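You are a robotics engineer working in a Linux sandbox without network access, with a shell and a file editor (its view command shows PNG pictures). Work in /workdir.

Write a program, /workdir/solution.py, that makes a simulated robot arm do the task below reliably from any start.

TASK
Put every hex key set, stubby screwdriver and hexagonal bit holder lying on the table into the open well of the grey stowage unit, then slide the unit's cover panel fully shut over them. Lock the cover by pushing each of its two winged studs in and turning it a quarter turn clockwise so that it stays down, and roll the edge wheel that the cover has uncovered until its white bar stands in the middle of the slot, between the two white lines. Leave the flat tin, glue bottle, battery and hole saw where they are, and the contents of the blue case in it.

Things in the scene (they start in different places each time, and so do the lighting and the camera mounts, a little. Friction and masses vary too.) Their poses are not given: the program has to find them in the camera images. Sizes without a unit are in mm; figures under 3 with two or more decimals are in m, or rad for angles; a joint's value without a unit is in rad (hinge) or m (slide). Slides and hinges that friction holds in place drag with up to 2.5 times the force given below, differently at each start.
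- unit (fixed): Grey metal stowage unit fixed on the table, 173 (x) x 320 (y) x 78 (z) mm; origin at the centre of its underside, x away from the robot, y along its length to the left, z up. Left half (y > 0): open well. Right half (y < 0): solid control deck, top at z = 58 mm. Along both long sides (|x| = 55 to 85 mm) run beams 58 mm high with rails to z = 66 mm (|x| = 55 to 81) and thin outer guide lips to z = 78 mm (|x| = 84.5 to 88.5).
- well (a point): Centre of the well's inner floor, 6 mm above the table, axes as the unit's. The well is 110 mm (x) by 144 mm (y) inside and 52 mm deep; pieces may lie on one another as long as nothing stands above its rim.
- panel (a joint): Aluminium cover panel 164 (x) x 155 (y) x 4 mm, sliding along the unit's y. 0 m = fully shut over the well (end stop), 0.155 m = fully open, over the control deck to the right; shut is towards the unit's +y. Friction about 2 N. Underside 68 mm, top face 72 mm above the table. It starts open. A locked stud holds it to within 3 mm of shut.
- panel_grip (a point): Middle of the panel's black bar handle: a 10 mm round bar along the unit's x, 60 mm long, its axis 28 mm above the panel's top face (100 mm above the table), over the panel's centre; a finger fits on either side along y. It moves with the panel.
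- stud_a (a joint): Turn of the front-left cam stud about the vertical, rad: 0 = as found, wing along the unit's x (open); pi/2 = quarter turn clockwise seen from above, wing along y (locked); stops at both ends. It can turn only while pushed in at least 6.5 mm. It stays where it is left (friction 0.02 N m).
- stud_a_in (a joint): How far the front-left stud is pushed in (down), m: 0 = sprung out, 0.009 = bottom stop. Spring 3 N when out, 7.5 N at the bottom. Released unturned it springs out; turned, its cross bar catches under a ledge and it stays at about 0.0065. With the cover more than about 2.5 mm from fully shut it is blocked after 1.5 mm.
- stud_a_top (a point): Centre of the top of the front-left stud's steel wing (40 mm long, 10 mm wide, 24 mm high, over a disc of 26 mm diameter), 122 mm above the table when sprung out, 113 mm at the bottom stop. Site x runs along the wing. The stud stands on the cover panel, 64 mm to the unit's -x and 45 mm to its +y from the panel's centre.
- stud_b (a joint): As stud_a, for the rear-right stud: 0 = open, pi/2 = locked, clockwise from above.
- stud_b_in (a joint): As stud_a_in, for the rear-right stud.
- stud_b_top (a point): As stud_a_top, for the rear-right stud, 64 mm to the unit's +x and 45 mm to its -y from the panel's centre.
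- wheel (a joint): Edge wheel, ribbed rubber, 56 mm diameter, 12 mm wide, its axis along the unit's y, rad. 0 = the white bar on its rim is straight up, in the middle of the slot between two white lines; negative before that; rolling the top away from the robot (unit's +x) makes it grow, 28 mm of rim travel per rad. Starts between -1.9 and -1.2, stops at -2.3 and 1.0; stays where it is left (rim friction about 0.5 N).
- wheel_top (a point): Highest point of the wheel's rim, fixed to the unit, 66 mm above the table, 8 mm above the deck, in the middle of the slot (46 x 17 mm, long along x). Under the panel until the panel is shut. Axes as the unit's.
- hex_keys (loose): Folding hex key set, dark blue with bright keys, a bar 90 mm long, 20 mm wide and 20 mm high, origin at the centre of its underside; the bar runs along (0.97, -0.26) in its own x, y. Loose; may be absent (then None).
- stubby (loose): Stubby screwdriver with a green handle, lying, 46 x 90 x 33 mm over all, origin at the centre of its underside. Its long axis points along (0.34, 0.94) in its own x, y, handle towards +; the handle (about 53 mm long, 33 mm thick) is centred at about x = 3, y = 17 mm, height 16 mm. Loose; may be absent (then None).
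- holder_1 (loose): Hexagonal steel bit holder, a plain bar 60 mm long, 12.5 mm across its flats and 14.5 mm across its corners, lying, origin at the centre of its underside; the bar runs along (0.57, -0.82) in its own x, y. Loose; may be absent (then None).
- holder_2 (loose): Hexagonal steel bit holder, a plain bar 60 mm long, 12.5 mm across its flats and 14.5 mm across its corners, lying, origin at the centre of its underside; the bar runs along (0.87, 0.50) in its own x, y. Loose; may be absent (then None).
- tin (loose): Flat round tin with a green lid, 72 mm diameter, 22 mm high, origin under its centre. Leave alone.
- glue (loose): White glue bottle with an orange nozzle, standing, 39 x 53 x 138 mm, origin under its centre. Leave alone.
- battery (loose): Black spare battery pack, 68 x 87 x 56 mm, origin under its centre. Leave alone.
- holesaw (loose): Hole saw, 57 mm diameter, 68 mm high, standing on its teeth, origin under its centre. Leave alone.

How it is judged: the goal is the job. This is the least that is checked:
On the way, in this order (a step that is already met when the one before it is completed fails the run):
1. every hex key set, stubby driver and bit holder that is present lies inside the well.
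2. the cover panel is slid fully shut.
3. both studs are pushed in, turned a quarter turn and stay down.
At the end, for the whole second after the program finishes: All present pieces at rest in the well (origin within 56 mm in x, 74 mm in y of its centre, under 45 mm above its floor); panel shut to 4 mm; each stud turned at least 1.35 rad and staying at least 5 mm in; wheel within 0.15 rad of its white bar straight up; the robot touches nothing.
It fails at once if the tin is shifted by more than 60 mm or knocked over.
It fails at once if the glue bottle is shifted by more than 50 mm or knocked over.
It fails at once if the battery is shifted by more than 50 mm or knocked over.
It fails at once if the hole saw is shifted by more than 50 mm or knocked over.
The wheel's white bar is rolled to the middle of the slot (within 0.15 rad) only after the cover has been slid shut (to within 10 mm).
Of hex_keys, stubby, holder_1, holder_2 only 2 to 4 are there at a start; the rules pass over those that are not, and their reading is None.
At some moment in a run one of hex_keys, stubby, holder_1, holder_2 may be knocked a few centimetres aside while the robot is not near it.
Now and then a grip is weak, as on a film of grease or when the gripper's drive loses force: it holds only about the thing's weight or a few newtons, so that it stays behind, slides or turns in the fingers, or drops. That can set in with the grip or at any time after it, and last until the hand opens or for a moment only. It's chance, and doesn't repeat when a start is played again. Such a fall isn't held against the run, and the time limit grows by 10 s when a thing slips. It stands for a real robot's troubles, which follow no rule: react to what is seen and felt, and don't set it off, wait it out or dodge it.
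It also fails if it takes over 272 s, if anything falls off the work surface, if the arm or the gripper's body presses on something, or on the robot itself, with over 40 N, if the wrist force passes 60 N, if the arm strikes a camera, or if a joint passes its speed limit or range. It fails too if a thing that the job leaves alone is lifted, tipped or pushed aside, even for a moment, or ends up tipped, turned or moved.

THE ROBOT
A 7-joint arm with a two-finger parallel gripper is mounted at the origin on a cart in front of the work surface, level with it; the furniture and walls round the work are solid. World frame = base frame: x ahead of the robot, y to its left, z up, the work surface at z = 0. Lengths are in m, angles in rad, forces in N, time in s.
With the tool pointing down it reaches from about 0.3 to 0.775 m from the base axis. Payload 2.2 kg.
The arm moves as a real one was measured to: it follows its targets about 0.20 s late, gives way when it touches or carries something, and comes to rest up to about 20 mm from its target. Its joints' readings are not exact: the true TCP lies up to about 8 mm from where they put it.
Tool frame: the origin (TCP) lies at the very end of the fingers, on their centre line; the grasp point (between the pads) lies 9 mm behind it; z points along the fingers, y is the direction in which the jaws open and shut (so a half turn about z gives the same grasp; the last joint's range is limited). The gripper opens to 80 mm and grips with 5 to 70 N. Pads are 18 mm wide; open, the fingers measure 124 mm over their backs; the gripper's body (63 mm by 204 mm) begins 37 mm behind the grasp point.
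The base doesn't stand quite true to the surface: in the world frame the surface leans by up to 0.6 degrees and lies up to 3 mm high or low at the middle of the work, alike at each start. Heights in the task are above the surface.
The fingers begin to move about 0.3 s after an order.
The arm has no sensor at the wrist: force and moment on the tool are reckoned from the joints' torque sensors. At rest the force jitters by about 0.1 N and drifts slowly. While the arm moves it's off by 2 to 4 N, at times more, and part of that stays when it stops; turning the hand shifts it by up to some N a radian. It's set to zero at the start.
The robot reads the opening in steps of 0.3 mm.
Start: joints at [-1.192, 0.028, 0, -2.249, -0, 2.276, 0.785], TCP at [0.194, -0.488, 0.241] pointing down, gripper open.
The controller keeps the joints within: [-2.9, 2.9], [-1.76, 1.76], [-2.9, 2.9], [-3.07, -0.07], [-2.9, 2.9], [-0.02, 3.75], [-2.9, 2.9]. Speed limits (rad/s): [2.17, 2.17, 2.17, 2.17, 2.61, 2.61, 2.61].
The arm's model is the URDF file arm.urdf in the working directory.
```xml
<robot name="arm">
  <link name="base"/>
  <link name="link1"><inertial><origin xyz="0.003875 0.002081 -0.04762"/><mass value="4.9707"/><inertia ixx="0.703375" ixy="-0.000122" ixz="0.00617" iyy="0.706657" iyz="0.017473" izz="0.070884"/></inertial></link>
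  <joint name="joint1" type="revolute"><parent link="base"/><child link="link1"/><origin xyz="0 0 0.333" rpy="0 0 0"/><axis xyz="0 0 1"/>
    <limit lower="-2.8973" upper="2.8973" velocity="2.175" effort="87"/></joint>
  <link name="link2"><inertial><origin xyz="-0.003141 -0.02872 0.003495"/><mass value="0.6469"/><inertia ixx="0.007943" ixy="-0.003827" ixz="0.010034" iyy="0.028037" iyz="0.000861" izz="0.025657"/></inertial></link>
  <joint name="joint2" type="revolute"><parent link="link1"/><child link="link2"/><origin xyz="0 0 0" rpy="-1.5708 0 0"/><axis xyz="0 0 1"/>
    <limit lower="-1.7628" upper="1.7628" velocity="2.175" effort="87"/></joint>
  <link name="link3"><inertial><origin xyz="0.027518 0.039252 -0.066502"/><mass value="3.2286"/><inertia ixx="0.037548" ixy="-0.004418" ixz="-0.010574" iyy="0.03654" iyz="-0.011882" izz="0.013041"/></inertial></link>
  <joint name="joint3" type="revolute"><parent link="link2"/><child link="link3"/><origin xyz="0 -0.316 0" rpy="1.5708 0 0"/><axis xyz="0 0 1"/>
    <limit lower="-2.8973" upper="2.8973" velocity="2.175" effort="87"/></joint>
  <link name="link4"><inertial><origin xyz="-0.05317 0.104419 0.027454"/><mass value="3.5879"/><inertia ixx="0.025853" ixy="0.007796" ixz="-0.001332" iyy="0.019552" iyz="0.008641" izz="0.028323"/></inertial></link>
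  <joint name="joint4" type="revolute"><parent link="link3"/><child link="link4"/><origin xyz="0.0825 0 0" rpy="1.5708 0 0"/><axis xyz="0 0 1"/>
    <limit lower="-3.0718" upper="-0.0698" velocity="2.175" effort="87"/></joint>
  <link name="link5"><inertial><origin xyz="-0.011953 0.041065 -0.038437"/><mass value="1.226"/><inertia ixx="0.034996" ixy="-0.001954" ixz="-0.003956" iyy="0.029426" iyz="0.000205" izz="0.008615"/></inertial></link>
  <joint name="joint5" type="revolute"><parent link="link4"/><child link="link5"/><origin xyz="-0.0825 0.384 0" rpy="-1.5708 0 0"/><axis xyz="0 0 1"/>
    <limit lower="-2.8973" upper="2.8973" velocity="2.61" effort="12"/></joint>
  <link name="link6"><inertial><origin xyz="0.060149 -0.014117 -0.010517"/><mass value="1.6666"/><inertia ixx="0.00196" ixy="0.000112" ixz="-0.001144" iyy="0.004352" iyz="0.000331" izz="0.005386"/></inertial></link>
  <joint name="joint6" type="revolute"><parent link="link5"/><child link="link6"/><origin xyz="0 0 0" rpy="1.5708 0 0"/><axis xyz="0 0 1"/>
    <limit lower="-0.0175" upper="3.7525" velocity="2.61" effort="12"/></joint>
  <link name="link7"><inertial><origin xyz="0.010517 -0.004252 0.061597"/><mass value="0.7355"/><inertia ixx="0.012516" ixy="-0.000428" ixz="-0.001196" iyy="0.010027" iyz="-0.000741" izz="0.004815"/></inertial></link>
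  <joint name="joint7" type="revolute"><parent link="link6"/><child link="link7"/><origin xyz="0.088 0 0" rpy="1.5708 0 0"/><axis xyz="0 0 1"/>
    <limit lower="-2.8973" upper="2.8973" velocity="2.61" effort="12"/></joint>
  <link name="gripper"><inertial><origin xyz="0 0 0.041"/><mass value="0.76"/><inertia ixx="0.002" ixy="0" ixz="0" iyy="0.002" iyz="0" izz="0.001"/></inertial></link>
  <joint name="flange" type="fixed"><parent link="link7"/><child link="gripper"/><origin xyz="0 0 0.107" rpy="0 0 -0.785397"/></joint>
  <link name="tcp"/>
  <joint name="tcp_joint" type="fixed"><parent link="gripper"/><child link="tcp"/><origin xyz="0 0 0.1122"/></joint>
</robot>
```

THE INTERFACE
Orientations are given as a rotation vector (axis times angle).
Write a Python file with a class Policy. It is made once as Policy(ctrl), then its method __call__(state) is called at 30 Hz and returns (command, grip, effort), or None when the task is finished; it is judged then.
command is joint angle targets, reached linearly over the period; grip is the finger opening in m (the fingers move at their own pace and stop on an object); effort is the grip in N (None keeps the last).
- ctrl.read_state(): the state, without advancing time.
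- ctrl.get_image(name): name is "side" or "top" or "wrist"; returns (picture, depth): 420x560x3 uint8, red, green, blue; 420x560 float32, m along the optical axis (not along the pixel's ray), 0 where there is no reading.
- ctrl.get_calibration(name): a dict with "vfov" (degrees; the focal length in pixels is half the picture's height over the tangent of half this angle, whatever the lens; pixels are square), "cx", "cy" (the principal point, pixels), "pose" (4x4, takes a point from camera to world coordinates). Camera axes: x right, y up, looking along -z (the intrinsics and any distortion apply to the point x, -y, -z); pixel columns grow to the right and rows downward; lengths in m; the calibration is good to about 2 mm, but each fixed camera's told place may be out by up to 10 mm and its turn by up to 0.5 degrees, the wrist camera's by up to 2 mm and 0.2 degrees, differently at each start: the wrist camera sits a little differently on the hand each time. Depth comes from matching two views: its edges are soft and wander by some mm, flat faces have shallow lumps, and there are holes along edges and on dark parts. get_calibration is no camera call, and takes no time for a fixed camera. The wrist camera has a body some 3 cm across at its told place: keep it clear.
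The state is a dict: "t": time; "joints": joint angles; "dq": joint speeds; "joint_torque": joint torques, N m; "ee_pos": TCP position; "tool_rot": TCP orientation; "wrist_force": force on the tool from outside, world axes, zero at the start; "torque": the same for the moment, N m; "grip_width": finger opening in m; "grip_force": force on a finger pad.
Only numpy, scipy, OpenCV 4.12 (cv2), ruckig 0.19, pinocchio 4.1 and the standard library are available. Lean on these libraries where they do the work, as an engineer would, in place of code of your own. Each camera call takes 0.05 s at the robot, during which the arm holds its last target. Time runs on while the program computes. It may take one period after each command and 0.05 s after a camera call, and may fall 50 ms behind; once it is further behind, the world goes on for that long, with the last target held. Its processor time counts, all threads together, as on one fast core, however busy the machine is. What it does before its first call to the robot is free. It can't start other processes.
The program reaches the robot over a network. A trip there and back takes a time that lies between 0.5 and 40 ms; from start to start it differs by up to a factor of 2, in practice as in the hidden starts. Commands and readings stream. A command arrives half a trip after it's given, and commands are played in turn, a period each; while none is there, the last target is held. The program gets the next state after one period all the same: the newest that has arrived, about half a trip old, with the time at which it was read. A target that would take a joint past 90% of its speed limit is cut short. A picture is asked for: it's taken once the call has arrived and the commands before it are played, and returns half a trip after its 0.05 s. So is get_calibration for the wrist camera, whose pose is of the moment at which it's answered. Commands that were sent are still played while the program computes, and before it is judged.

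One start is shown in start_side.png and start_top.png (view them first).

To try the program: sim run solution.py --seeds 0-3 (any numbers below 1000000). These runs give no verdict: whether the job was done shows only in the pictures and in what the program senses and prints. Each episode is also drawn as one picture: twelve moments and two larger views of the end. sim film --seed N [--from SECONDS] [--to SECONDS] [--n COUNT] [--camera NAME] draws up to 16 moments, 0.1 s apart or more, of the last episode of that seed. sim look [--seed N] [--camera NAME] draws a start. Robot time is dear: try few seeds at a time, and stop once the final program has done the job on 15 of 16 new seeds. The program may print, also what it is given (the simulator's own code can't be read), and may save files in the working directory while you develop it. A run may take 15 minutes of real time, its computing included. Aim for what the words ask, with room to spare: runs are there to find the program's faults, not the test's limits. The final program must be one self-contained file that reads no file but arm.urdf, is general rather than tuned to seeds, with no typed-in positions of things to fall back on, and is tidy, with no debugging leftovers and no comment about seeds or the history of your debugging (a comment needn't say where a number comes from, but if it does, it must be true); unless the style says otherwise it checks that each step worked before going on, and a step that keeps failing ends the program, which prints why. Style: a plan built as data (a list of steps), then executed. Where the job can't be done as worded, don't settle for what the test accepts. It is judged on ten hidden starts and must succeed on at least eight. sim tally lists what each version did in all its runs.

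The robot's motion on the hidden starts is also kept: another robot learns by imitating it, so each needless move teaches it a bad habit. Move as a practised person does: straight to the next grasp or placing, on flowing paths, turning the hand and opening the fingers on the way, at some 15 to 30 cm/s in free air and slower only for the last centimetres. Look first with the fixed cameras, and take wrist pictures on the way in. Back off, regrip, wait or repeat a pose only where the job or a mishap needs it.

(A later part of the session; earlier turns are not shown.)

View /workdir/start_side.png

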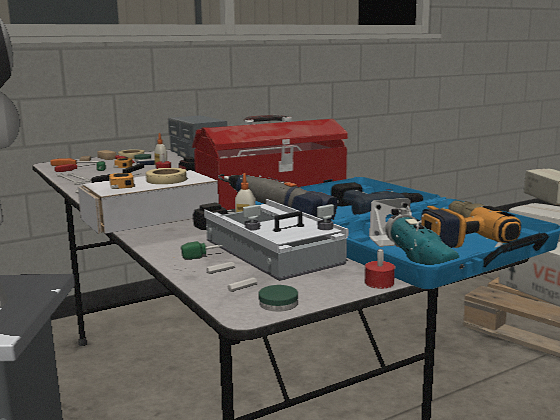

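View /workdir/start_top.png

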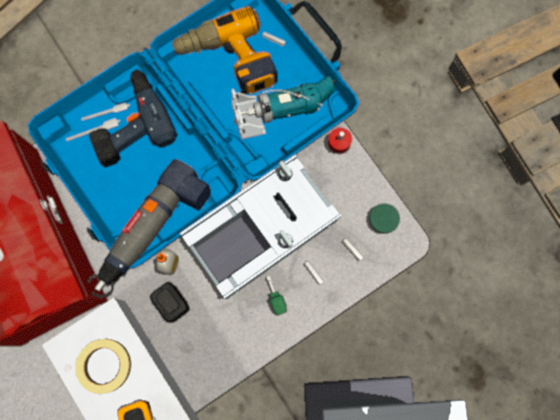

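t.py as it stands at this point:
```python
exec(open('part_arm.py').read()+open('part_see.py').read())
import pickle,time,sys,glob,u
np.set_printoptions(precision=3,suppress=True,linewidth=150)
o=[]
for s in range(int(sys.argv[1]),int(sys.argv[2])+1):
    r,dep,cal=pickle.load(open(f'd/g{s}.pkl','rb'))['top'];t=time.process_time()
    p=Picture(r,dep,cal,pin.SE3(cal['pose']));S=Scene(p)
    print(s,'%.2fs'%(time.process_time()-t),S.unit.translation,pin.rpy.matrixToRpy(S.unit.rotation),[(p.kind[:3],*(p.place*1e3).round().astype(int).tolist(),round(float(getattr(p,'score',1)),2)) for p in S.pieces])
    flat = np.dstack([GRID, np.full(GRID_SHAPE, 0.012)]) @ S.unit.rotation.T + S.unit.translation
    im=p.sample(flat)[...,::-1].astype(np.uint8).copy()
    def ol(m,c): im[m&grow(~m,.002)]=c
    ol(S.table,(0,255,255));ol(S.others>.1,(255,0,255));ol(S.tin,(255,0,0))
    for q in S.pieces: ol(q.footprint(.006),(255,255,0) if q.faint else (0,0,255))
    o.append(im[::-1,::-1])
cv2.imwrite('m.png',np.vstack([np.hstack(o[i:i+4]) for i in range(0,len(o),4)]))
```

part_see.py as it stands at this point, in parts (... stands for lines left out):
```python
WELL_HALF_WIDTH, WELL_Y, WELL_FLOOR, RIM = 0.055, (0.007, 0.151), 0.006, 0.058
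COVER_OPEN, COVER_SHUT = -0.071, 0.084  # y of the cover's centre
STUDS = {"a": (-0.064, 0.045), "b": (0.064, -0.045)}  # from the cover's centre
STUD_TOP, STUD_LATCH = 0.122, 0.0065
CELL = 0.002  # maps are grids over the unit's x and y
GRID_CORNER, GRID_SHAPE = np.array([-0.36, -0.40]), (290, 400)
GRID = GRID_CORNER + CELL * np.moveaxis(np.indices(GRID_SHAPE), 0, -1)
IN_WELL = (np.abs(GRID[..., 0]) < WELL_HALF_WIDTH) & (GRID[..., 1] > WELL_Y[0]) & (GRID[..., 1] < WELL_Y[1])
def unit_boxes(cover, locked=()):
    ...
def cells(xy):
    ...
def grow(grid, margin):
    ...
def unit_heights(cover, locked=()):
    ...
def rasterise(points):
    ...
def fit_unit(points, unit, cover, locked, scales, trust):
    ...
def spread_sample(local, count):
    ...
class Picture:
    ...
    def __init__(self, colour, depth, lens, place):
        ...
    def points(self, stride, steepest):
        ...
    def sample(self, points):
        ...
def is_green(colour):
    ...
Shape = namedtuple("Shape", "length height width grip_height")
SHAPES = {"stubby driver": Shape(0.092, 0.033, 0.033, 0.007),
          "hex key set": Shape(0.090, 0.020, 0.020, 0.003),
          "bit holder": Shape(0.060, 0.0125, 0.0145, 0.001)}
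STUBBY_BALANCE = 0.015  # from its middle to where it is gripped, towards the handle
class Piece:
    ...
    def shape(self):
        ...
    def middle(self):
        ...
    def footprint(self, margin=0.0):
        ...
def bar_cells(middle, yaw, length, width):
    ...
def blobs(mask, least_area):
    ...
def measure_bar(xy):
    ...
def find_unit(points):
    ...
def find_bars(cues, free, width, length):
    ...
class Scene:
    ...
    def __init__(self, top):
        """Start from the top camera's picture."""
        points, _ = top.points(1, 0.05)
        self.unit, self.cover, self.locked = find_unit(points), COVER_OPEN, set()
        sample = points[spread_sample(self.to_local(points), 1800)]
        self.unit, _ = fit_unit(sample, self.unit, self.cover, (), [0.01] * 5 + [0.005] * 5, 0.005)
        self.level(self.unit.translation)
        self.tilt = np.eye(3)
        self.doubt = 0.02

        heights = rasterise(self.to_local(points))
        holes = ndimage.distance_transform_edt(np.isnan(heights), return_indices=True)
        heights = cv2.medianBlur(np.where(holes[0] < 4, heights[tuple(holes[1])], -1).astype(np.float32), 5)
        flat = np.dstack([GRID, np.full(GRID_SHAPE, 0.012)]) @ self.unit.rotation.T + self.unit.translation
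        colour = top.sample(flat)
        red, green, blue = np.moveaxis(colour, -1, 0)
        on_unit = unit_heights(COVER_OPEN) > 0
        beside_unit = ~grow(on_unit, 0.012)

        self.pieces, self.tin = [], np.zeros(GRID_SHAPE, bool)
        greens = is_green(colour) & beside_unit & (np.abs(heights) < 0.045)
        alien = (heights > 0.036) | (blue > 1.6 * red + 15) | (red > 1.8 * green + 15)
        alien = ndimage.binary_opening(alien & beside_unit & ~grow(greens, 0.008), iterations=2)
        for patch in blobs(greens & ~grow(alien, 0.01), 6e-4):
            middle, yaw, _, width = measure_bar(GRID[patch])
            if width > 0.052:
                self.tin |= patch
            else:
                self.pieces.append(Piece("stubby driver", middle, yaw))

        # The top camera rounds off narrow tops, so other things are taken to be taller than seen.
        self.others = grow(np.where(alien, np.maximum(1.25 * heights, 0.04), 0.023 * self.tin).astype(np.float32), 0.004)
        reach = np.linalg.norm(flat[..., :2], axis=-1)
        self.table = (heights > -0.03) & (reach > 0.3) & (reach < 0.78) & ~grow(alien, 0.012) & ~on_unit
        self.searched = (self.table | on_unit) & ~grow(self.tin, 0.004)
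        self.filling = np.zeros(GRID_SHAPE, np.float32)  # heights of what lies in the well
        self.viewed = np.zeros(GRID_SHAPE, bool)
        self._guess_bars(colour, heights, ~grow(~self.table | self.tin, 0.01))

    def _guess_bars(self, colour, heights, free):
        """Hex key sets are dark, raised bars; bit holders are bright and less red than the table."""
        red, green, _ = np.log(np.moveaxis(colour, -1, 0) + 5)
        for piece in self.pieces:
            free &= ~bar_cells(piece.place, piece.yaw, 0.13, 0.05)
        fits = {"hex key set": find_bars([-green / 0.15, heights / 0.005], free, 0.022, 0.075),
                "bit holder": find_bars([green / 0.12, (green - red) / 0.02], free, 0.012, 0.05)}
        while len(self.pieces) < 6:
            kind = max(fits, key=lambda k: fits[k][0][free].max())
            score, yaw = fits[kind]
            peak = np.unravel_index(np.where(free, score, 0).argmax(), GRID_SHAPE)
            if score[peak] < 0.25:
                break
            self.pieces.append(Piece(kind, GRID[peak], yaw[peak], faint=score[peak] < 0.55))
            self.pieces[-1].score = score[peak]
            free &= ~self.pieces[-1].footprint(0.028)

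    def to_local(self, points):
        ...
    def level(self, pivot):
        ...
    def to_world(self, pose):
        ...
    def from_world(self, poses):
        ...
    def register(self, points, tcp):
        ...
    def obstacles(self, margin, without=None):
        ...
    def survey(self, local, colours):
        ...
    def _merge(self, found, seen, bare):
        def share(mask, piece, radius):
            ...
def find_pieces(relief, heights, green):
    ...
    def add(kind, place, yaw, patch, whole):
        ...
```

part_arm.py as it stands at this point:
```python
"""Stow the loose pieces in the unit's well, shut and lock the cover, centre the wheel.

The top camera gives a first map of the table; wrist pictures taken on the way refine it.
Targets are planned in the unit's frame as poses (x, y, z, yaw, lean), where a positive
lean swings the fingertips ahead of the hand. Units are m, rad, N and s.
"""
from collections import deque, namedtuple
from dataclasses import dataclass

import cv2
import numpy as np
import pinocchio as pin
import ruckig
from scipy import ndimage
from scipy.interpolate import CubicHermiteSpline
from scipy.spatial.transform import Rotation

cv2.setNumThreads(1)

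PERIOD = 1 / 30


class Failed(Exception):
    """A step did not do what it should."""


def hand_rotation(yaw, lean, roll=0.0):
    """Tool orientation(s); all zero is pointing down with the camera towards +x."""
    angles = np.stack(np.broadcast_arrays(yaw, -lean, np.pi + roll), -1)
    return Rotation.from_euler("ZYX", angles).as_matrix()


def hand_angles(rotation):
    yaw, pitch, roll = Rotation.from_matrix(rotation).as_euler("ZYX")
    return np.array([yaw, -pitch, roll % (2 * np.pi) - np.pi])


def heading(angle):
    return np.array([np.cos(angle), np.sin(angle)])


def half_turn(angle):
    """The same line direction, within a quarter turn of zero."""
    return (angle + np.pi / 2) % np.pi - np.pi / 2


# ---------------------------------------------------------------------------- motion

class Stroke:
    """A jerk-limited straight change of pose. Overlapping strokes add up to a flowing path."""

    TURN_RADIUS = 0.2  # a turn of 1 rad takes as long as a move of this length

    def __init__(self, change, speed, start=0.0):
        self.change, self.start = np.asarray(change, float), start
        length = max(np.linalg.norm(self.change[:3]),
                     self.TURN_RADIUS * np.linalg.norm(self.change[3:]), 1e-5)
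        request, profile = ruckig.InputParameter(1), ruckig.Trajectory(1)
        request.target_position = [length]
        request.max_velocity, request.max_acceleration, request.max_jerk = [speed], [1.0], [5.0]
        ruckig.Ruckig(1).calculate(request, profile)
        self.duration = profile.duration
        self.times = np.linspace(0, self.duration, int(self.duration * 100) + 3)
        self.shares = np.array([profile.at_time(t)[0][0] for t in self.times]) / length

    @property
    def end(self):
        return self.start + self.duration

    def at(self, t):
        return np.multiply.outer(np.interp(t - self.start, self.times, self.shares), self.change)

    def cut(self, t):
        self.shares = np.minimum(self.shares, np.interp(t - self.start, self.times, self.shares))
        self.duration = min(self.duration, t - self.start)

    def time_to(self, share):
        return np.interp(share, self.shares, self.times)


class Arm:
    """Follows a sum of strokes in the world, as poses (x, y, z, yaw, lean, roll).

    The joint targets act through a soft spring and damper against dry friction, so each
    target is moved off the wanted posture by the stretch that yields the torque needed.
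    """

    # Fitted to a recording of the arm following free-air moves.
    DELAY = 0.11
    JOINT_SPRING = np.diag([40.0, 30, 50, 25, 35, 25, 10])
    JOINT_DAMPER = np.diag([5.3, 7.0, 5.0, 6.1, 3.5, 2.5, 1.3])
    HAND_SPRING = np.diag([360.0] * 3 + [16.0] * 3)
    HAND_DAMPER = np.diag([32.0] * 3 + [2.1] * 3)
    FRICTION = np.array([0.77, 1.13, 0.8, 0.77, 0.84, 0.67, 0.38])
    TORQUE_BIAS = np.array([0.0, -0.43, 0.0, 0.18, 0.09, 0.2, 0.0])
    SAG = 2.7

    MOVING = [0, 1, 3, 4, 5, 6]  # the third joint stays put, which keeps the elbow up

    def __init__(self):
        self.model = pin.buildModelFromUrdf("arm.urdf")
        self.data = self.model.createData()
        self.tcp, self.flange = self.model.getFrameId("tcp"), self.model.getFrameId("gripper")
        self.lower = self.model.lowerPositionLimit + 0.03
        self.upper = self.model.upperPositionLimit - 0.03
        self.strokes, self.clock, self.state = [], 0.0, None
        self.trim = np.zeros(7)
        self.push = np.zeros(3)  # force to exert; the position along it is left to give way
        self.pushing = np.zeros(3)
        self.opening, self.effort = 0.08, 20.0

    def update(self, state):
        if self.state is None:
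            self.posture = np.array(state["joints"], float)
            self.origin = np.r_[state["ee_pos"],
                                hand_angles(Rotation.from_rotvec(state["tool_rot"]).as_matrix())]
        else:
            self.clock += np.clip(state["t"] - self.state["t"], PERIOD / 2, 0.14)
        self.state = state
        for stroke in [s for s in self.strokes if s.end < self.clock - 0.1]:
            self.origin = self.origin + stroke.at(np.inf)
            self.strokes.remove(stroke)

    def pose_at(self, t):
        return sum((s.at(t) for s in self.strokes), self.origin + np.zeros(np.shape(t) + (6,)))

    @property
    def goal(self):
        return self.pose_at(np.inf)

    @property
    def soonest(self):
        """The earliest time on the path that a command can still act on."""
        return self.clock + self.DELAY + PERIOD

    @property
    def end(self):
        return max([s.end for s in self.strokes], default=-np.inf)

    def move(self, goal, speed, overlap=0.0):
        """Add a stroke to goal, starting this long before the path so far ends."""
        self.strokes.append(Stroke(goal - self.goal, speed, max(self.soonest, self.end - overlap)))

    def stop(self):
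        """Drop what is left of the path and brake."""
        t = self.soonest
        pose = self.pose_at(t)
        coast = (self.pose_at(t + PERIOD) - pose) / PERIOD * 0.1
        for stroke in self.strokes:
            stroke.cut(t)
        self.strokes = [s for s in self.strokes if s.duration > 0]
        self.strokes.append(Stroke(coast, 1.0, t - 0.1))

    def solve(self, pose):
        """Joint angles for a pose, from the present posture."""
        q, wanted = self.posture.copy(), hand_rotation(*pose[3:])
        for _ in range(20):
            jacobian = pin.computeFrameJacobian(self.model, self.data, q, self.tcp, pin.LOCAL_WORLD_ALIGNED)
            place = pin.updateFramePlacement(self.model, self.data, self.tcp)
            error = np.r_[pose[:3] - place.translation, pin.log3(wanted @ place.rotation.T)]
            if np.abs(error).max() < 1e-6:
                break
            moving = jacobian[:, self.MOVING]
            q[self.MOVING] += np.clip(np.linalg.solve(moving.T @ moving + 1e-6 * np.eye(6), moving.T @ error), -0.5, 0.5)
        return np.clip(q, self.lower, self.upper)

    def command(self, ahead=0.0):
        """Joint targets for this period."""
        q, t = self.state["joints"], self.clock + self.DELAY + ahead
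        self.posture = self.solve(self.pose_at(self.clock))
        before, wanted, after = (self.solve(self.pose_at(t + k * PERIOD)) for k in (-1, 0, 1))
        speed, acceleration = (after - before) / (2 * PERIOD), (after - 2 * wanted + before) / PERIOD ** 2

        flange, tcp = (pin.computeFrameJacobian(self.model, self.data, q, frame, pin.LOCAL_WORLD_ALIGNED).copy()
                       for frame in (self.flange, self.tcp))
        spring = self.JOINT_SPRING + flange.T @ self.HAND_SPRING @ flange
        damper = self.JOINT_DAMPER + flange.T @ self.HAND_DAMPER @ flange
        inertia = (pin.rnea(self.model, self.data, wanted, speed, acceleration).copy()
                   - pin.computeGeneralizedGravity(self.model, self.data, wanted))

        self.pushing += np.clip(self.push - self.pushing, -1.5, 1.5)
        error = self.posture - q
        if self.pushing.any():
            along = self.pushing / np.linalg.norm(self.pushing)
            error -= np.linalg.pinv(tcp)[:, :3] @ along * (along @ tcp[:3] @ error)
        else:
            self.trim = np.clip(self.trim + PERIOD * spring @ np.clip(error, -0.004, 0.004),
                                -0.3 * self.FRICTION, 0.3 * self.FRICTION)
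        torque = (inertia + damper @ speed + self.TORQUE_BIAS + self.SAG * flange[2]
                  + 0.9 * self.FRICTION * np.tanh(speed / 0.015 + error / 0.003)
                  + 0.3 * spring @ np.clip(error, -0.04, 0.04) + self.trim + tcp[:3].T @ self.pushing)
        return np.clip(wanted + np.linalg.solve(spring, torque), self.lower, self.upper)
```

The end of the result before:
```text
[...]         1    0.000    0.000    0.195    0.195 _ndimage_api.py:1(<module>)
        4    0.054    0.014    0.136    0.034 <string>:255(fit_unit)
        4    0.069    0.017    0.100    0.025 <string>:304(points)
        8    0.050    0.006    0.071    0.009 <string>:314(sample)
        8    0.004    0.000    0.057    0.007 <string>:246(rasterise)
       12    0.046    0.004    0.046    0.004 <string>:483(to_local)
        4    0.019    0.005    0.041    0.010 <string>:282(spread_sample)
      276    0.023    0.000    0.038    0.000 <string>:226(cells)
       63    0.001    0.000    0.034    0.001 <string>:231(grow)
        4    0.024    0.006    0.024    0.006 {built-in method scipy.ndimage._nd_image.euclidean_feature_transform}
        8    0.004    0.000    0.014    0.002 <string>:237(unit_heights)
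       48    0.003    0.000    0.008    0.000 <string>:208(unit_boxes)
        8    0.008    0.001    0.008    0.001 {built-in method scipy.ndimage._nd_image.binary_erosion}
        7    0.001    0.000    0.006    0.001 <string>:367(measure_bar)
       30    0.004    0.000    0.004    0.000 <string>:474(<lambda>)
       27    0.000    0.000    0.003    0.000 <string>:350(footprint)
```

```bash
cd /workdir; python3 - <<'E'
s=open('part_see.py').read()
s=s.replace("""        red, green, _ = np.log(np.moveaxis(colour, -1, 0) + 5)
""","""        red, green, _ = np.log(np.moveaxis(colour, -1, 0) + 5)
        free[:, :25] = free[:, -25:] = False
""")
s=s.replace("""            free &= ~self.pieces[-1].footprint(0.028)
""","""            free &= ~bar_cells(GRID[peak], yaw[peak], 2.2 * SHAPES[kind].length, 0.075)
""").replace("            self.pieces[-1].score = score[peak]\n","")
s=s.replace("self.tilt = np.eye(3)\n        self.doubt = 0.02","self.tilt, self.doubt, self.cover_seen = np.eye(3), 0.02, COVER_OPEN")
open('part_see.py','w').write(s)
E
cat > part_task.py <<'E'


# ---------------------------------------------------------------------------- planning

GRASP_POINT = np.array([0.0, 0.0, -0.009])
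FAST, NEAR = 0.28, 0.15  # top speeds in free air and on the way in to a contact


def lattice(*axes):
    return np.stack(np.meshgrid(*axes), -1).reshape(-1, 3)


def hand_points(opening, camera):
    """Points on the fingers, the gripper's body and the camera, in the tool frame."""
    parts = [lattice([-0.009, 0.009], np.outer([-1, 1], opening / 2 + np.array([0, thickness])).ravel(), [z])
             for z, thickness in ((0, 0.013), (-0.018, 0.014), (-0.028, 0.02), (-0.038, 0.025))]
    along = np.linspace(-0.102, 0.102, 19)
    parts += [lattice(np.linspace(-0.0315, 0.0315, 6), along, [-0.041]),
              lattice([-0.034, 0.034], along, [-0.06, -0.085]),
              camera + lattice([-0.03, -0.018, 0, 0.018], [-0.018, 0, 0.018], [-0.005, 0.022])]
    return np.concatenate(parts)


def lowest_heights(poses, points, obstacles):
    """For each pose, the least fingertip height at which the points clear the obstacles."""
    placed = points @ hand_rotation(poses[:, 3], poses[:, 4]).transpose(0, 2, 1)
    return (obstacles[cells(placed[..., :2] + poses[:, None, :2])] - placed[..., 2]).max(1)


@dataclass
class Load:
    """A piece in the hand: the ends of its axis in the tool frame, front end first."""
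    piece: Piece
    ends: np.ndarray
    width: float = 0.0

    def points(self):
        shape = self.piece.shape
        axis = np.linspace(*self.ends, 11)[:, None]
        return (axis + lattice([0], [-shape.width / 2, 0, shape.width / 2], [shape.height / 2])).reshape(-1, 3)


Grasp = namedtuple("Grasp", "pose opening load")


def plan_grasp(scene, piece, camera):
    """The grasp nearest to upright and centred that keeps hand and camera off everything else."""
    shape, obstacles = piece.shape, scene.obstacles(0.006, without=piece)
    obstacles[piece.footprint(0.004) & IN_WELL & (obstacles < RIM + 0.04) & (scene.filling > 0)] = 0
    along = half_turn(piece.yaw)
    yaws = [yaw for yaw in (along, along - np.pi, along + np.pi) if -1.85 < yaw < 2.4]
    options = np.array([(yaw, twist, lean, slide) for yaw in yaws for twist in (0, -0.15, 0.15)
                        for lean in (0, 0.1, 0.2, 0.3, 0.4, 0.55, -0.2) for slide in (0, -0.01, 0.01)])
    yaw, twist, lean, slide = options.T
    forward = heading(yaw + twist).T
    xy = piece.place + slide[:, None] * heading(yaw).T + (0.009 * np.sin(lean))[:, None] * forward
    wanted = piece.base + np.maximum(shape.grip_height, 0.009 * np.abs(np.sin(lean)) + 0.0007)
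    poses = np.c_[xy, wanted, yaw + twist, lean]
    best = None
    for room in (0.032, 0.014):
        needed = lowest_heights(poses, hand_points(shape.width + room, camera), obstacles)
        cost = (np.abs(lean) + 2.5 * np.abs(twist) + 30 * np.abs(slide) + 0.3 * np.abs(yaw)
                + 300 * np.maximum(needed - wanted, 0) + 0.5 * (room < 0.02))
        k = cost.argmin()
        if best is None or cost[k] < best[0]:
            best = cost[k], np.r_[xy[k], max(wanted[k], needed[k]), poses[k, 3:]], shape.width + room, twist[k]
        if cost[k] < 0.5:
            break
    _, pose, opening, twist = best
    middle = np.r_[piece.middle, piece.base + shape.height / 2]
    ends = middle + np.outer([0.5, -0.5], np.r_[heading(pose[3] - twist), 0]) * shape.length
    ends = (ends - pose[:3]) @ hand_rotation(*pose[3:])
    return Grasp(pose, opening, Load(piece, ends * [1, 0, 1]))


def plan_release(scene, load, camera):
    """The lowest pose over a free part of the well, leaving room for the pieces still to come."""
    shape = load.piece.shape
    opening = shape.width + 0.012
    centred = -load.ends[:, 0].mean()
    shift, y = (a.ravel() for a in np.meshgrid([0, -0.004, 0.004], np.arange(0.041, 0.12, 0.003)))
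    poses = np.c_[centred + shift, y, np.zeros((len(y), 3))]
    poses[:, 2] = np.maximum(lowest_heights(poses, hand_points(opening, camera), scene.obstacles(0.004)),
                             lowest_heights(poses, load.points(), scene.obstacles(0.002)) + 0.002)
    beneath = lowest_heights(poses, load.points() * [1, 1, 0], scene.filling)
    berth = {"stubby driver": 0.106, "hex key set": 0.074, "bit holder": 0.05}[load.piece.kind]
    more = any(not piece.faint for piece in scene.pieces)
    cost = 2 * poses[:, 2] + beneath + 2 * np.abs(shift) + (0.35 * np.abs(y - berth) if more else 0.1 * np.abs(y - 0.079))
    return poses[cost.argmin()], opening


# ---------------------------------------------------------------------------- the job

Step = namedtuple("Step", "name action arguments tries")


class Policy:
    def __init__(self, ctrl):
        self.ctrl, self.arm = ctrl, Arm()
        self.load, self.ahead = None, 0.0
        self.job = self.run()

    def __call__(self, state):
        self.arm.update(state)
        try:
            next(self.job)
        except StopIteration:
            return None
        except Failed as reason:
            print("stopped:", reason)
            return None
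        ahead, self.ahead = self.ahead, 0.0
        return self.arm.command(ahead), self.arm.opening, self.arm.effort

    def make_plan(self):
        """One step for each piece, the nearest first, then the cover, the studs and the wheel."""
        here = self.here()[:2]
        pieces = sorted((p for p in self.scene.pieces if not p.faint), key=lambda p: np.linalg.norm(p.place - here))
        return ([Step(f"stow the {piece.kind}", self.stow, (piece,), 5) for piece in pieces]
                + [Step("stow whatever is left", self.stow_rest, (), 6),
                   Step("shut the cover", self.shut_cover, (), 3)]
                + [Step(f"lock stud {name}", self.lock_stud, (name,), 4) for name in STUDS]
                + [Step("centre the wheel", self.centre_wheel, (), 3),
                   Step("withdraw", self.withdraw, (), 1)])

    def run(self):
        self.first_look()
        for step in self.make_plan():
            for attempt in range(1, step.tries + 1):
                try:
                    yield from step.action(*step.arguments)
                    break
                except Failed as reason:
                    print(f"{step.name}, try {attempt}: {reason}")
                    self.arm.push = np.zeros(3)
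            else:
                yield from self.withdraw()
                raise Failed(f"could not {step.name}")

    # ---- looking

    def first_look(self):
        self.lens = self.ctrl.get_calibration("wrist")
        self.mount = self.tool_place(self.arm.state["joints"]).inverse() * pin.SE3(np.array(self.lens["pose"]))
        self.camera = self.mount.translation
        lens = self.ctrl.get_calibration("top")
        self.scene = Scene(Picture(*self.ctrl.get_image("top"), lens, pin.SE3(np.array(lens["pose"]))))

    def tool_place(self, joints):
        pin.forwardKinematics(self.arm.model, self.arm.data, np.asarray(joints, float))
        return pin.updateFramePlacement(self.arm.model, self.arm.data, self.arm.tcp).copy()

    def look(self):
        """Take a wrist picture without stopping and refit the unit.

        Gives the scene's points in the unit's frame and their colours. The work is spread
        over a few periods so that the commands keep flowing.
        """
        self.ahead = 0.04  # the target is held during the exposure
        yield
        before = self.arm.state
        images = self.ctrl.get_image("wrist")
        after = self.ctrl.read_state()
        self.arm.update(after)
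        yield
        motion = CubicHermiteSpline(*([s[key] for s in (before, after)] for key in ("t", "joints", "dq")))
        tool = self.tool_place(motion(after["t"] - EXPOSURE))
        self.picture = Picture(*images, self.lens, tool * self.mount)
        points, colours = self.picture.points(2, 0.02)
        in_tool = (points - tool.translation) @ tool.rotation
        loose = (in_tool[:, 0] > 0.016) | (in_tool[:, 2] > 0.006)
        points, colours, in_tool = points[loose], colours[loose], in_tool[loose]
        self.scene.register(points, tool.translation)
        local = self.scene.to_local(points)
        if self.load:
            ground = grow(np.maximum(unit_heights(self.scene.cover), self.scene.filling), 0.008)
            carried = ((np.abs(in_tool[:, 1]) < 0.03) & (np.linalg.norm(in_tool - GRASP_POINT, axis=1) < 0.085)
                       & (local[:, 2] > np.maximum(ground[cells(local[:, :2])], 0.03) + 0.006))
            self.follow_load(in_tool[carried])
            local, colours = local[~carried], colours[~carried]
        yield
        return local, colours

    def look_for_pieces(self):
        return self.scene.survey(*(yield from self.look()))

    def follow_load(self, points):
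        """Note if the piece has slid or turned in the fingers."""
        ends = self.load.ends
        pivot = np.array([0, 0, np.interp(0, ends[::-1, 0], ends[::-1, 2])])
        arms = (points - pivot) * [1, 0, 1]
        reach = np.linalg.norm(arms, axis=1)
        if len(reach) < 40:
            return
        tip = np.median(arms[reach > np.percentile(reach, 99) - 0.002], axis=0)
        tip += np.array([-tip[2], 0, tip[0]]) / np.linalg.norm(tip) * min(self.load.piece.shape.height / 2, 0.006)
        self.dbg('load tip', tip + pivot, 'planned', ends[0])
        if np.linalg.norm(pivot + tip - ends[0]) > 0.01:
            length = self.load.piece.shape.length
            self.load.ends = pivot + np.array([tip, tip - length * tip / np.linalg.norm(tip)])

    def dbg(self, *a):
        pass

    # ---- moving

    def here(self):
        """The fingertips' measured position in the unit's frame."""
        return self.scene.upright.inverse().act(np.array(self.arm.state["ee_pos"], float))

    def aim(self):
        """The pose at which the path so far ends."""
        return self.scene.from_world(self.arm.goal)

    def force(self):
        return self.scene.upright.rotation.T @ self.arm.state["wrist_force"]

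    def go(self, pose, speed, overlap=0.0):
        self.arm.move(self.scene.to_world(np.asarray(pose, float)), speed, overlap)

    def shift(self, change, speed, overlap=0.0):
        self.arm.move(self.arm.goal + np.r_[self.scene.upright.rotation @ change, 0, 0, 0], speed, overlap)

    def travel(self, pose, speed=FAST, without=None):
        """Queue up, across and down strokes, overlapped as far as the obstacles allow.

        Gives the time at which the stroke across ends.
        """
        arm, scene = self.arm, self.scene
        start, goal = arm.goal, scene.to_world(np.asarray(pose, float))
        across = Stroke((goal - start) * [1, 1, 0, 1, 1, 1], FAST)
        shares = np.linspace(0, 1, 4 + int(across.duration * 14))
        passing = across.time_to(shares)
        points = hand_points(max(arm.opening, arm.state["grip_width"]), self.camera)
        if self.load:
            points = np.r_[points, self.load.points()]
        poses = scene.from_world(start + np.outer(shares, across.change))
        small = np.linalg.norm(across.change[:2]) < 0.015
        needed = lowest_heights(poses, points, scene.obstacles(0.002 if small else 0.014, without))
        needed += scene.upright.translation[2] + 0.012
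        if small:
            needed = np.minimum(needed, start[2])
        cruise = max(needed.max(), start[2], goal[2])
        up = np.eye(6)[2]
        if cruise > start[2] + 1e-4:
            arm.move(start + (cruise - start[2]) * up, FAST, 0.45)

        starts = arm.soonest + np.arange(0, 4, PERIOD)
        clear = (arm.pose_at(starts[:, None] + passing)[..., 2] >= np.minimum(needed, cruise) - 0.002).all(1)
        across.start = starts[(clear | (starts >= arm.end)).argmax()]
        down = Stroke((goal[2] - cruise) * up, speed)
        fallen = (cruise - needed) / max(cruise - goal[2], 1e-6)
        down.start = max(arm.soonest, arm.end - 0.35, across.end - min(0.6, down.duration),
                         (across.start + passing - down.time_to(fallen))[fallen < 1].max(initial=0) if not small else 0)
        arm.strokes += [across, down]
        return across.end

    def wait(self, seconds):
        until = self.arm.clock + seconds
        while self.arm.clock < until:
            yield

    def follow(self, until=None, early=0.0, limit=None):
        """Run the path up to a time, by default its end. With a limit, stop on pressing down that hard."""
        until = (self.arm.end if until is None else until) - early
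        rest = self.force()[2]
        while self.arm.clock < until:
            if self.load and self.arm.state["grip_width"] < 0.5 * self.load.width:
                self.arm.stop()
                raise Failed("the piece slipped out of the fingers")
            if limit and self.force()[2] - rest > limit:
                self.arm.stop()
                self.shift([0, 0, self.here()[2] - self.aim()[2]], NEAR, 1.0)
                return False
            yield
        return True

    def time_below(self, height):
        """When the path last comes down through this height."""
        times = np.arange(self.arm.clock, max(self.arm.end, self.arm.clock) + PERIOD, PERIOD)
        above = self.scene.from_world(self.arm.pose_at(times))[:, 2] > height
        return times[above][-1] if above.any() else times[0]

    def close(self, effort):
        """Close the fingers as the path ends and give the width at which they stop."""
        arm = self.arm
        yield from self.follow(early=0.3, limit=12)
        arm.opening, arm.effort = 0.0, effort
        ordered, widths = arm.clock, deque([np.inf], 3)
        while arm.clock < ordered + 2:
            yield
            widths.append(arm.state["grip_width"])
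            still = arm.clock > ordered + 0.6 and np.ptp(widths) < 0.0005
            if still and (arm.state["grip_force"] > 0.6 * effort or arm.clock > ordered + 1.1):
                break
        return arm.state["grip_width"]

    def release(self, opening):
        arm = self.arm
        arm.opening = opening
        until, free = arm.clock + 1.2, min(arm.state["grip_width"] + 0.004, opening - 0.002)
        while arm.clock < until and arm.state["grip_width"] < free:
            yield

    def rise_to(self, height):
        self.shift([0, 0, max(0.0, height - self.aim()[2])], FAST, 0.3)

    def withdraw(self):
        self.rise_to(0.15)
        yield from self.follow(early=-0.2)

    # ---- pieces

    def stow(self, piece):
        if piece not in self.scene.pieces:
            return
        grasp = yield from self.approach(piece)
        if grasp is None:
            return
        yield from self.pick(grasp)
        filling = self.scene.filling.copy()
        try:
            yield from self.put_in_well()
        except Failed as reason:
            print(f"{piece.kind}: {reason}")
            yield from self.find_again(piece, filling)
        else:
            yield from self.check_well(piece, filling)

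    def stow_rest(self):
        """Pieces that only the wrist camera found, or that the top camera only hinted at."""
        for _ in range(6):
            if not self.scene.pieces:
                return
            yield from self.stow(max(self.scene.pieces, key=lambda piece: piece.whole))
        raise Failed("things keep turning up outside the well")

    def approach(self, piece):
        """Come down towards a piece, looking on the way. Gives its grasp, or None if it is not real."""
        def head_for(height):
            grasp = plan_grasp(self.scene, piece, self.camera)
            self.arm.opening = grasp.opening
            return self.travel(np.r_[grasp.pose[:2], piece.base + height, grasp.pose[3:]], without=piece)

        from_afar = self.aim()[2] > 0.18
        arrival = head_for(0.075)
        if from_afar:
            yield from self.follow(arrival, early=0.5)
            yield from self.look_for_pieces()
            if piece in self.scene.pieces:
                head_for(0.075)
        yield from self.follow(max(self.time_below(piece.base + 0.135), arrival - 0.4))
        for height in (0.13, 0.22, 0.13, None):
            if piece in (yield from self.look_for_pieces()):
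                return plan_grasp(self.scene, piece, self.camera)
            if piece not in self.scene.pieces:
                return None
            if height:
                self.dbg('look again', piece)
                head_for(height)
                yield from self.follow(early=0.15)
        if not piece.whole:
            self.scene.pieces.remove(piece)
            return None
        raise Failed("it is no longer to be seen")

    def pick(self, grasp):
        piece = grasp.load.piece
        self.dbg('grasp', piece, grasp.pose, grasp.opening)
        if grasp.pose[2] > piece.base + 0.75 * piece.shape.height:
            raise Failed("there is no room to grip it")
        self.arm.opening = grasp.opening
        self.travel(grasp.pose, NEAR, without=piece)
        width = yield from self.close(40)
        self.dbg('closed', width, self.here() - grasp.pose[:3], self.force())
        if not 0.6 * piece.shape.width < width < piece.shape.width + 0.012:
            yield from self.release(grasp.opening)
            self.rise_to(piece.base + 0.14)
            raise Failed(f"the fingers closed to {width * 1000:.0f} mm")
        self.scene.pieces.remove(piece)
        self.scene.filling[piece.footprint(0.004)] = 0
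        self.load = grasp.load
        self.load.width = width

    def put_in_well(self):
        pose, _ = plan_release(self.scene, self.load, self.camera)
        over_rim = lowest_heights(pose[None], self.load.points(), np.full(GRID_SHAPE, RIM + 0.014))[0]
        arrival = self.travel(np.r_[pose[:2], over_rim, pose[3:]])
        yield from self.follow(arrival, early=0.45)
        yield from self.look_for_pieces()
        pose, opening = plan_release(self.scene, self.load, self.camera)
        self.dbg('release', pose)
        self.travel(pose, NEAR)
        if (yield from self.follow(early=0.35, limit=8)) is False:
            self.dbg('touched')
        load, self.load = self.load, None
        yield from self.release(opening)
        self.dbg('released', self.here() - pose[:3], self.force())
        load.piece.place, load.piece.yaw = np.array([0, pose[1]]), 0.0

    def check_well(self, piece, filling):
        self.rise_to(0.125)
        yield from self.follow(early=0.42)
        yield from self.look_for_pieces()
        if not self.has_arrived(filling):
            yield from self.find_again(piece, filling)

    def has_arrived(self, before):
        new = self.scene.filling > np.maximum(grow(before, 0.002), WELL_FLOOR) + 0.006
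        self.dbg('new area', new.sum() * 4)
        return bool(blobs(new, 1.2e-4))

    def find_again(self, piece, filling):
        """Look for a piece that fell: it is either in the well after all, or to be picked up again."""
        self.load, self.arm.opening = None, 0.08
        known, fell = list(self.scene.pieces), self.here()[:2]
        for x, y, z in [(*fell, 0.19), (-0.08, 0.1, 0.3), (-0.1, -0.1, 0.3)]:
            self.travel([x, y, z, 0, 0])
            yield from self.follow(early=0.15)
            yield from self.look_for_pieces()
            new = [p for p in self.scene.pieces if p not in known]
            if new:
                found = min(new, key=lambda p: (p.kind != piece.kind, not p.whole))
                vars(piece).update(vars(found))
                self.scene.pieces[self.scene.pieces.index(found)] = piece
                raise Failed("it lies outside the well")
            if self.has_arrived(filling):
                return
        print(f"{piece.kind}: not seen outside the well, so it lies hidden among the others")

    # ---- cover, studs and wheel

    def come_down_on(self, pose, opening):
        """Move to just above a part of the unit, with a look on the way in."""
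        self.arm.opening = opening
        arrival = self.travel(np.r_[pose[:2], pose[2] + 0.04, pose[3:]])
        yield from self.follow(arrival, early=0.35)
        return (yield from self.look())

    def shut_cover(self):
        scene, arm = self.scene, self.arm
        yield from self.come_down_on(np.array([0, scene.cover, 0.091, 0, 0]), 0.04)
        scene.cover = scene.cover_seen
        self.travel([0, scene.cover, 0.091, 0, 0], NEAR)
        width = yield from self.close(25)
        self.dbg('handle', width, self.here(), scene.cover)
        if not 0.006 < width < 0.016:
            yield from self.release(0.04)
            self.rise_to(0.14)
            raise Failed("the fingers missed the handle")

        rest, start = self.force()[1], self.here()[1]
        stroke = COVER_SHUT - scene.cover
        self.shift([0, stroke - 0.008, 0], 0.18)
        self.shift([0, 0.012, 0], 0.04, 0.3)
        while arm.clock < arm.end + 0.25 and self.force()[1] > rest - 25:
            if arm.clock > arm.end - 0.5:
                arm.push = scene.upright.rotation @ [0, 7, 0]
            yield
        self.dbg('slid', self.here()[1] - start, self.force()[1] - rest)
        scene.cover = min(COVER_SHUT, scene.cover + self.here()[1] - start)
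        arm.stop()
        arm.push = np.zeros(3)
        self.shift([0, self.here()[1] - self.aim()[1], 0], NEAR, 1.0)
        yield from self.release(0.04)
        self.rise_to(0.14)
        if scene.cover < COVER_SHUT - 0.006:
            raise Failed(f"the cover stopped {(COVER_SHUT - scene.cover) * 1000:.0f} mm short")
        scene.cover = COVER_SHUT

    def stud_place(self, name):
        return np.add(STUDS[name], [0, self.scene.cover])

    def read_stud(self, name, local):
        """Clockwise turn of a stud's wing and how far it is pushed in."""
        near = local[(np.linalg.norm(local[:, :2] - self.stud_place(name), axis=1) < 0.025)
                     & (np.abs(local[:, 2] - STUD_TOP + 0.002) < 0.012)]
        if len(near) < 30:
            raise Failed("the stud is not to be seen")
        top = np.percentile(near[:, 2], 85)
        wing = near[near[:, 2] > top - 0.003, :2]
        middle, yaw, length, width = measure_bar(wing)
        self.dbg('stud', name, middle - self.stud_place(name), yaw, length, width, top, 'cover', self.scene.cover_seen)
        return half_turn(-yaw - np.pi / 4) + np.pi / 4, STUD_TOP - top

    def lock_stud(self, name):
        scene, arm = self.scene, self.arm
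        grip = np.r_[self.stud_place(name), STUD_TOP - 0.02, 0, 0]
        local, _ = yield from self.come_down_on(grip, 0.036)
        turn, depth = self.read_stud(name, local)
        if turn > 0.3:
            grip[2:4] -= depth, turn
        self.travel(grip, NEAR)
        width = yield from self.close(45)
        if not 0.007 < width < 0.015:
            yield from self.release(0.036)
            self.rise_to(0.15)
            raise Failed("the fingers missed the wing")

        start = self.here()[2] + (turn > 0.3) * depth
        self.shift([0, 0, start - 0.011 - self.aim()[2]], 0.05)
        arm.push = np.array([0, 0, -12.0])
        while arm.clock < arm.end + 0.6 and self.here()[2] > start - 0.008:
            yield
        pushed = start - self.here()[2]
        self.dbg('pushed', width, pushed, self.force())
        if pushed > 0.005:
            aim = self.aim()
            self.go(np.r_[aim[:3], -np.pi / 2 - 0.02, 0], FAST, 1.0)
            yield from self.follow()
        self.dbg('turned', start - self.here()[2], self.force(), arm.state['torque'], arm.state['grip_width'])
        arm.push = np.zeros(3)
        self.shift([0, 0, start - STUD_LATCH - self.aim()[2]], NEAR)
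        yield from self.release(0.036)
        self.rise_to(0.15)
        if pushed <= 0.005:
            yield from self.shut_cover()
            raise Failed("the stud was blocked, as the cover was not quite shut")

        scene.locked.add(name)
        yield from self.follow(early=0.25)
        turn, depth = self.read_stud(name, (yield from self.look())[0])
        if turn < 1.43 or depth < 0.004:
            scene.locked.discard(name)
            raise Failed(f"the stud stands at {turn:.2f} rad, {depth * 1000:.1f} mm in")

    def centre_wheel(self):
        self.arm.opening = 0.0
        self.travel([0, -0.06, 0.14, -np.pi / 2, 0])
        yield from self.follow()
        yield from self.look()


EXPOSURE = 0.05
E
cat > dev_tail.py <<'E'

import pickle as _pk, time as _tm
np.set_printoptions(precision=4,suppress=True,linewidth=200)
_Base=Policy
class _Ctrl:
    def __init__(s,c,o): s.c=c;s.o=o
    def __getattr__(s,n): return getattr(s.c,n)
    def get_image(s,n):
        r=s.c.get_image(n);s.o.raw.append((n,*r));return r
class Policy(_Base):
    def __init__(s,c):
        s.log=[];s.raw=[];s.looks=[];super().__init__(_Ctrl(c,s))
    def dbg(s,*a): print('%.1f'%s.arm.state['t'],*a)
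    def look(s):
        r=yield from super().look()
        sc=s.scene;s.looks.append(dict(t=s.arm.state['t'],k=len(s.raw)-1,place=s.picture.place.homogeneous.copy(),unit=sc.unit.homogeneous.copy(),up=sc.upright.homogeneous.copy(),cover=sc.cover,seen=sc.cover_seen,lens=s.lens,mount=s.mount.homogeneous.copy()))
        return r
    def look_for_pieces(s):
        r=yield from super().look_for_pieces()
        s.looks[-1]['pieces']=[dict(vars(p)) for p in s.scene.pieces];s.looks[-1]['fill']=s.scene.filling.copy()
        return r
    def __call__(s,st):
        t0=_tm.process_time()
        try: r=super().__call__(st)
        except Exception:
            import traceback;print(traceback.format_exc());r=None
        if r is None:
            f='d/r_%d.pkl'%(_tm.time()*1e4);_pk.dump(dict(log=s.log,raw=s.raw,looks=s.looks),open(f,'wb'));print('LOG',f)
        else: s.log.append((s.arm.state,r,s.arm.pose_at(s.arm.clock),_tm.process_time()-t0,s.arm.posture.copy(),s.arm.trim.copy()))
        return r
E
cat > go.sh <<'E'
cat part_arm.py part_see.py part_task.py > body.py; cat body.py $2 dev_tail.py > dev.py
sim run dev.py --seeds $1 > out.txt 2>&1; cat out.txt
awk '/^seed [0-9]+:/{s=$2;gsub(":","",s)} /LOG/{system("mv "$2" d/r"s".pkl")}' out.txt
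E
sh go.sh 4
```

```text
seed 4: ran (48.75 s, 0.71 s of it while the program computed)
  peaks (forces smoothed over 0.04 s; joint_speed as a share of its limit): {'wrist_N': 28.83, 'joint_speed': 0.62}
  printed:
    3.5 grasp Piece(kind='bit holder', place=array([-0.1413, -0.2025]), yaw=np.float64(0.2704571652804231), base=np.float32(0.0), whole=np.True_, faint=False) [-0.1404 -0.2023  0.0016  0.2705  0.1   ] 0.0465
    5.0 closed 0.012752999999999999 [ 0.001  -0.0008  0.002 ] [ 7.3744 -3.3081  2.4459]
    6.6 load tip [0.0296 0.     0.0001] planned [ 0.0294  0.     -0.0017]
    6.6 release [0.0004 0.05   0.031  0.     0.    ]
    7.6 released [-0.0001  0.     -0.0002] [ 6.5367 -3.0434 -0.3111]
    8.3 new area 820
    9.5 grasp Piece(kind='bit holder', place=array([-0.144 , -0.0972]), yaw=np.float64(0.13441588599797027), base=np.float32(0.0), whole=np.True_, faint=False) [-0.1422 -0.0969  0.0025  0.1344  0.2   ] 0.0465
    10.9 closed 0.012752999999999999 [ 0.0009 -0.0003  0.002 ] [ 5.3446 -2.5668  4.0804]
    12.5 load tip [0.028  0.     0.0032] planned [0.0284 0.     0.0019]
    12.6 release [0.001 0.113 0.02  0.    0.   ]
    13.5 released [ 0.0001  0.0007 -0.0002] [ 6.4867 -2.9138  0.1557]
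    14.3 new area 856
    15.4 grasp Piece(kind='hex key set', place=array([-0.1662,  0.0074]), yaw=np.float64(0.2921607066716678), base=np.float64(0.0), whole=np.True_, faint=False) [-0.1654  0.0077  0.003   0.2922  0.1   ] 0.052000000000000005
    16.9 closed 0.01962 [0.0011 0.     0.0005] [ 6.5123 -3.8091  1.7552]
    18.3 load tip [ 0.0438  0.     -0.004 ] planned [ 0.0446 -0.     -0.0026]
    18.3 release [0.0002 0.074  0.031  0.     0.    ]
    19.3 released [-0.0003  0.0003 -0.0009] [ 6.5736 -3.366  -0.1569]
    20.1 new area 1680
    21.1 grasp Piece(kind='stubby driver', place=array([-0.1803,  0.1028]), yaw=np.float64(0.2151024661343481), base=np.float64(0.0), whole=np.True_, faint=False) [-0.1803  0.1028  0.007   0.2151  0.    ] 0.065
    22.6 closed 0.032046 [ 0.001   0.0009 -0.    ] [ 8.113  -2.7692  0.7245]
    stubby driver: the piece slipped out of the fingers
    stow the stubby driver, try 1: it lies outside the well
    24.9 grasp Piece(kind='stubby driver', place=array([-0.1866,  0.0994]), yaw=np.float64(0.1431546094356921), base=np.float64(0.0), whole=np.True_, faint=False) [-0.1866  0.0994  0.007   0.1432  0.    ] 0.065
    26.3 closed 0.032046 [ 0.0007  0.0003 -0.0005] [ 7.9397 -3.0451  1.0368]
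    27.6 load tip [ 0.0603  0.     -0.0075] planned [ 0.061   0.     -0.0095]
    27.7 release [-0.015  0.104  0.031  0.     0.   ]
    28.5 released [-0.0005  0.0009 -0.0003] [ 5.839  -4.9572  1.4982]
    29.3 new area 2232
    31.6 handle 0.009483 [-0.0003 -0.0711  0.0913] -0.0710133414526741
    33.2 slid 0.15190671842756737 -11.221539496123704
    34.7 stud a [ 0.0013 -0.0021] 0.01407410262446085 0.0375941135892076 0.009435297446310994 0.1223940777791373 cover 0.08396580829175969
    36.3 pushed 0.00981 0.009957941253819963 [ 4.7099 -5.8511 27.6617]
    38.1 turned 0.009496421350128015 [ 1.5468 -1.7131 11.7219] [-0.0799 -0.4885  0.3591] 0.00981
    39.2 stud a [ 0.     -0.0027] -1.5677300885022811 0.03776283554696312 0.01007090617935708 0.11587115775342109 cover 0.08382078561228341
    40.8 stud b [ 0.0014 -0.002 ] 0.016792128259492056 0.03824213753107401 0.01046265965345797 0.1223208569552809 cover 0.0837799402198772
    42.4 pushed 0.00981 0.008120599867525086 [ 8.4673 -5.8945  8.1181]
    44.1 turned 0.0097242704365217 [ 5.1083 -1.1884 11.3515] [ 0.3707 -1.059   0.2548] 0.00981
    45.3 stud b [ 0.0005 -0.0027] 1.5617322874297819 0.03754015800918407 0.009657381853567664 0.11577387340093441 cover 0.0840076552655422
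    LOG d/r_17992164455238.pkl
seed 4 drawn, picture: /workdir/pics/film_22_4.png
1 run
```

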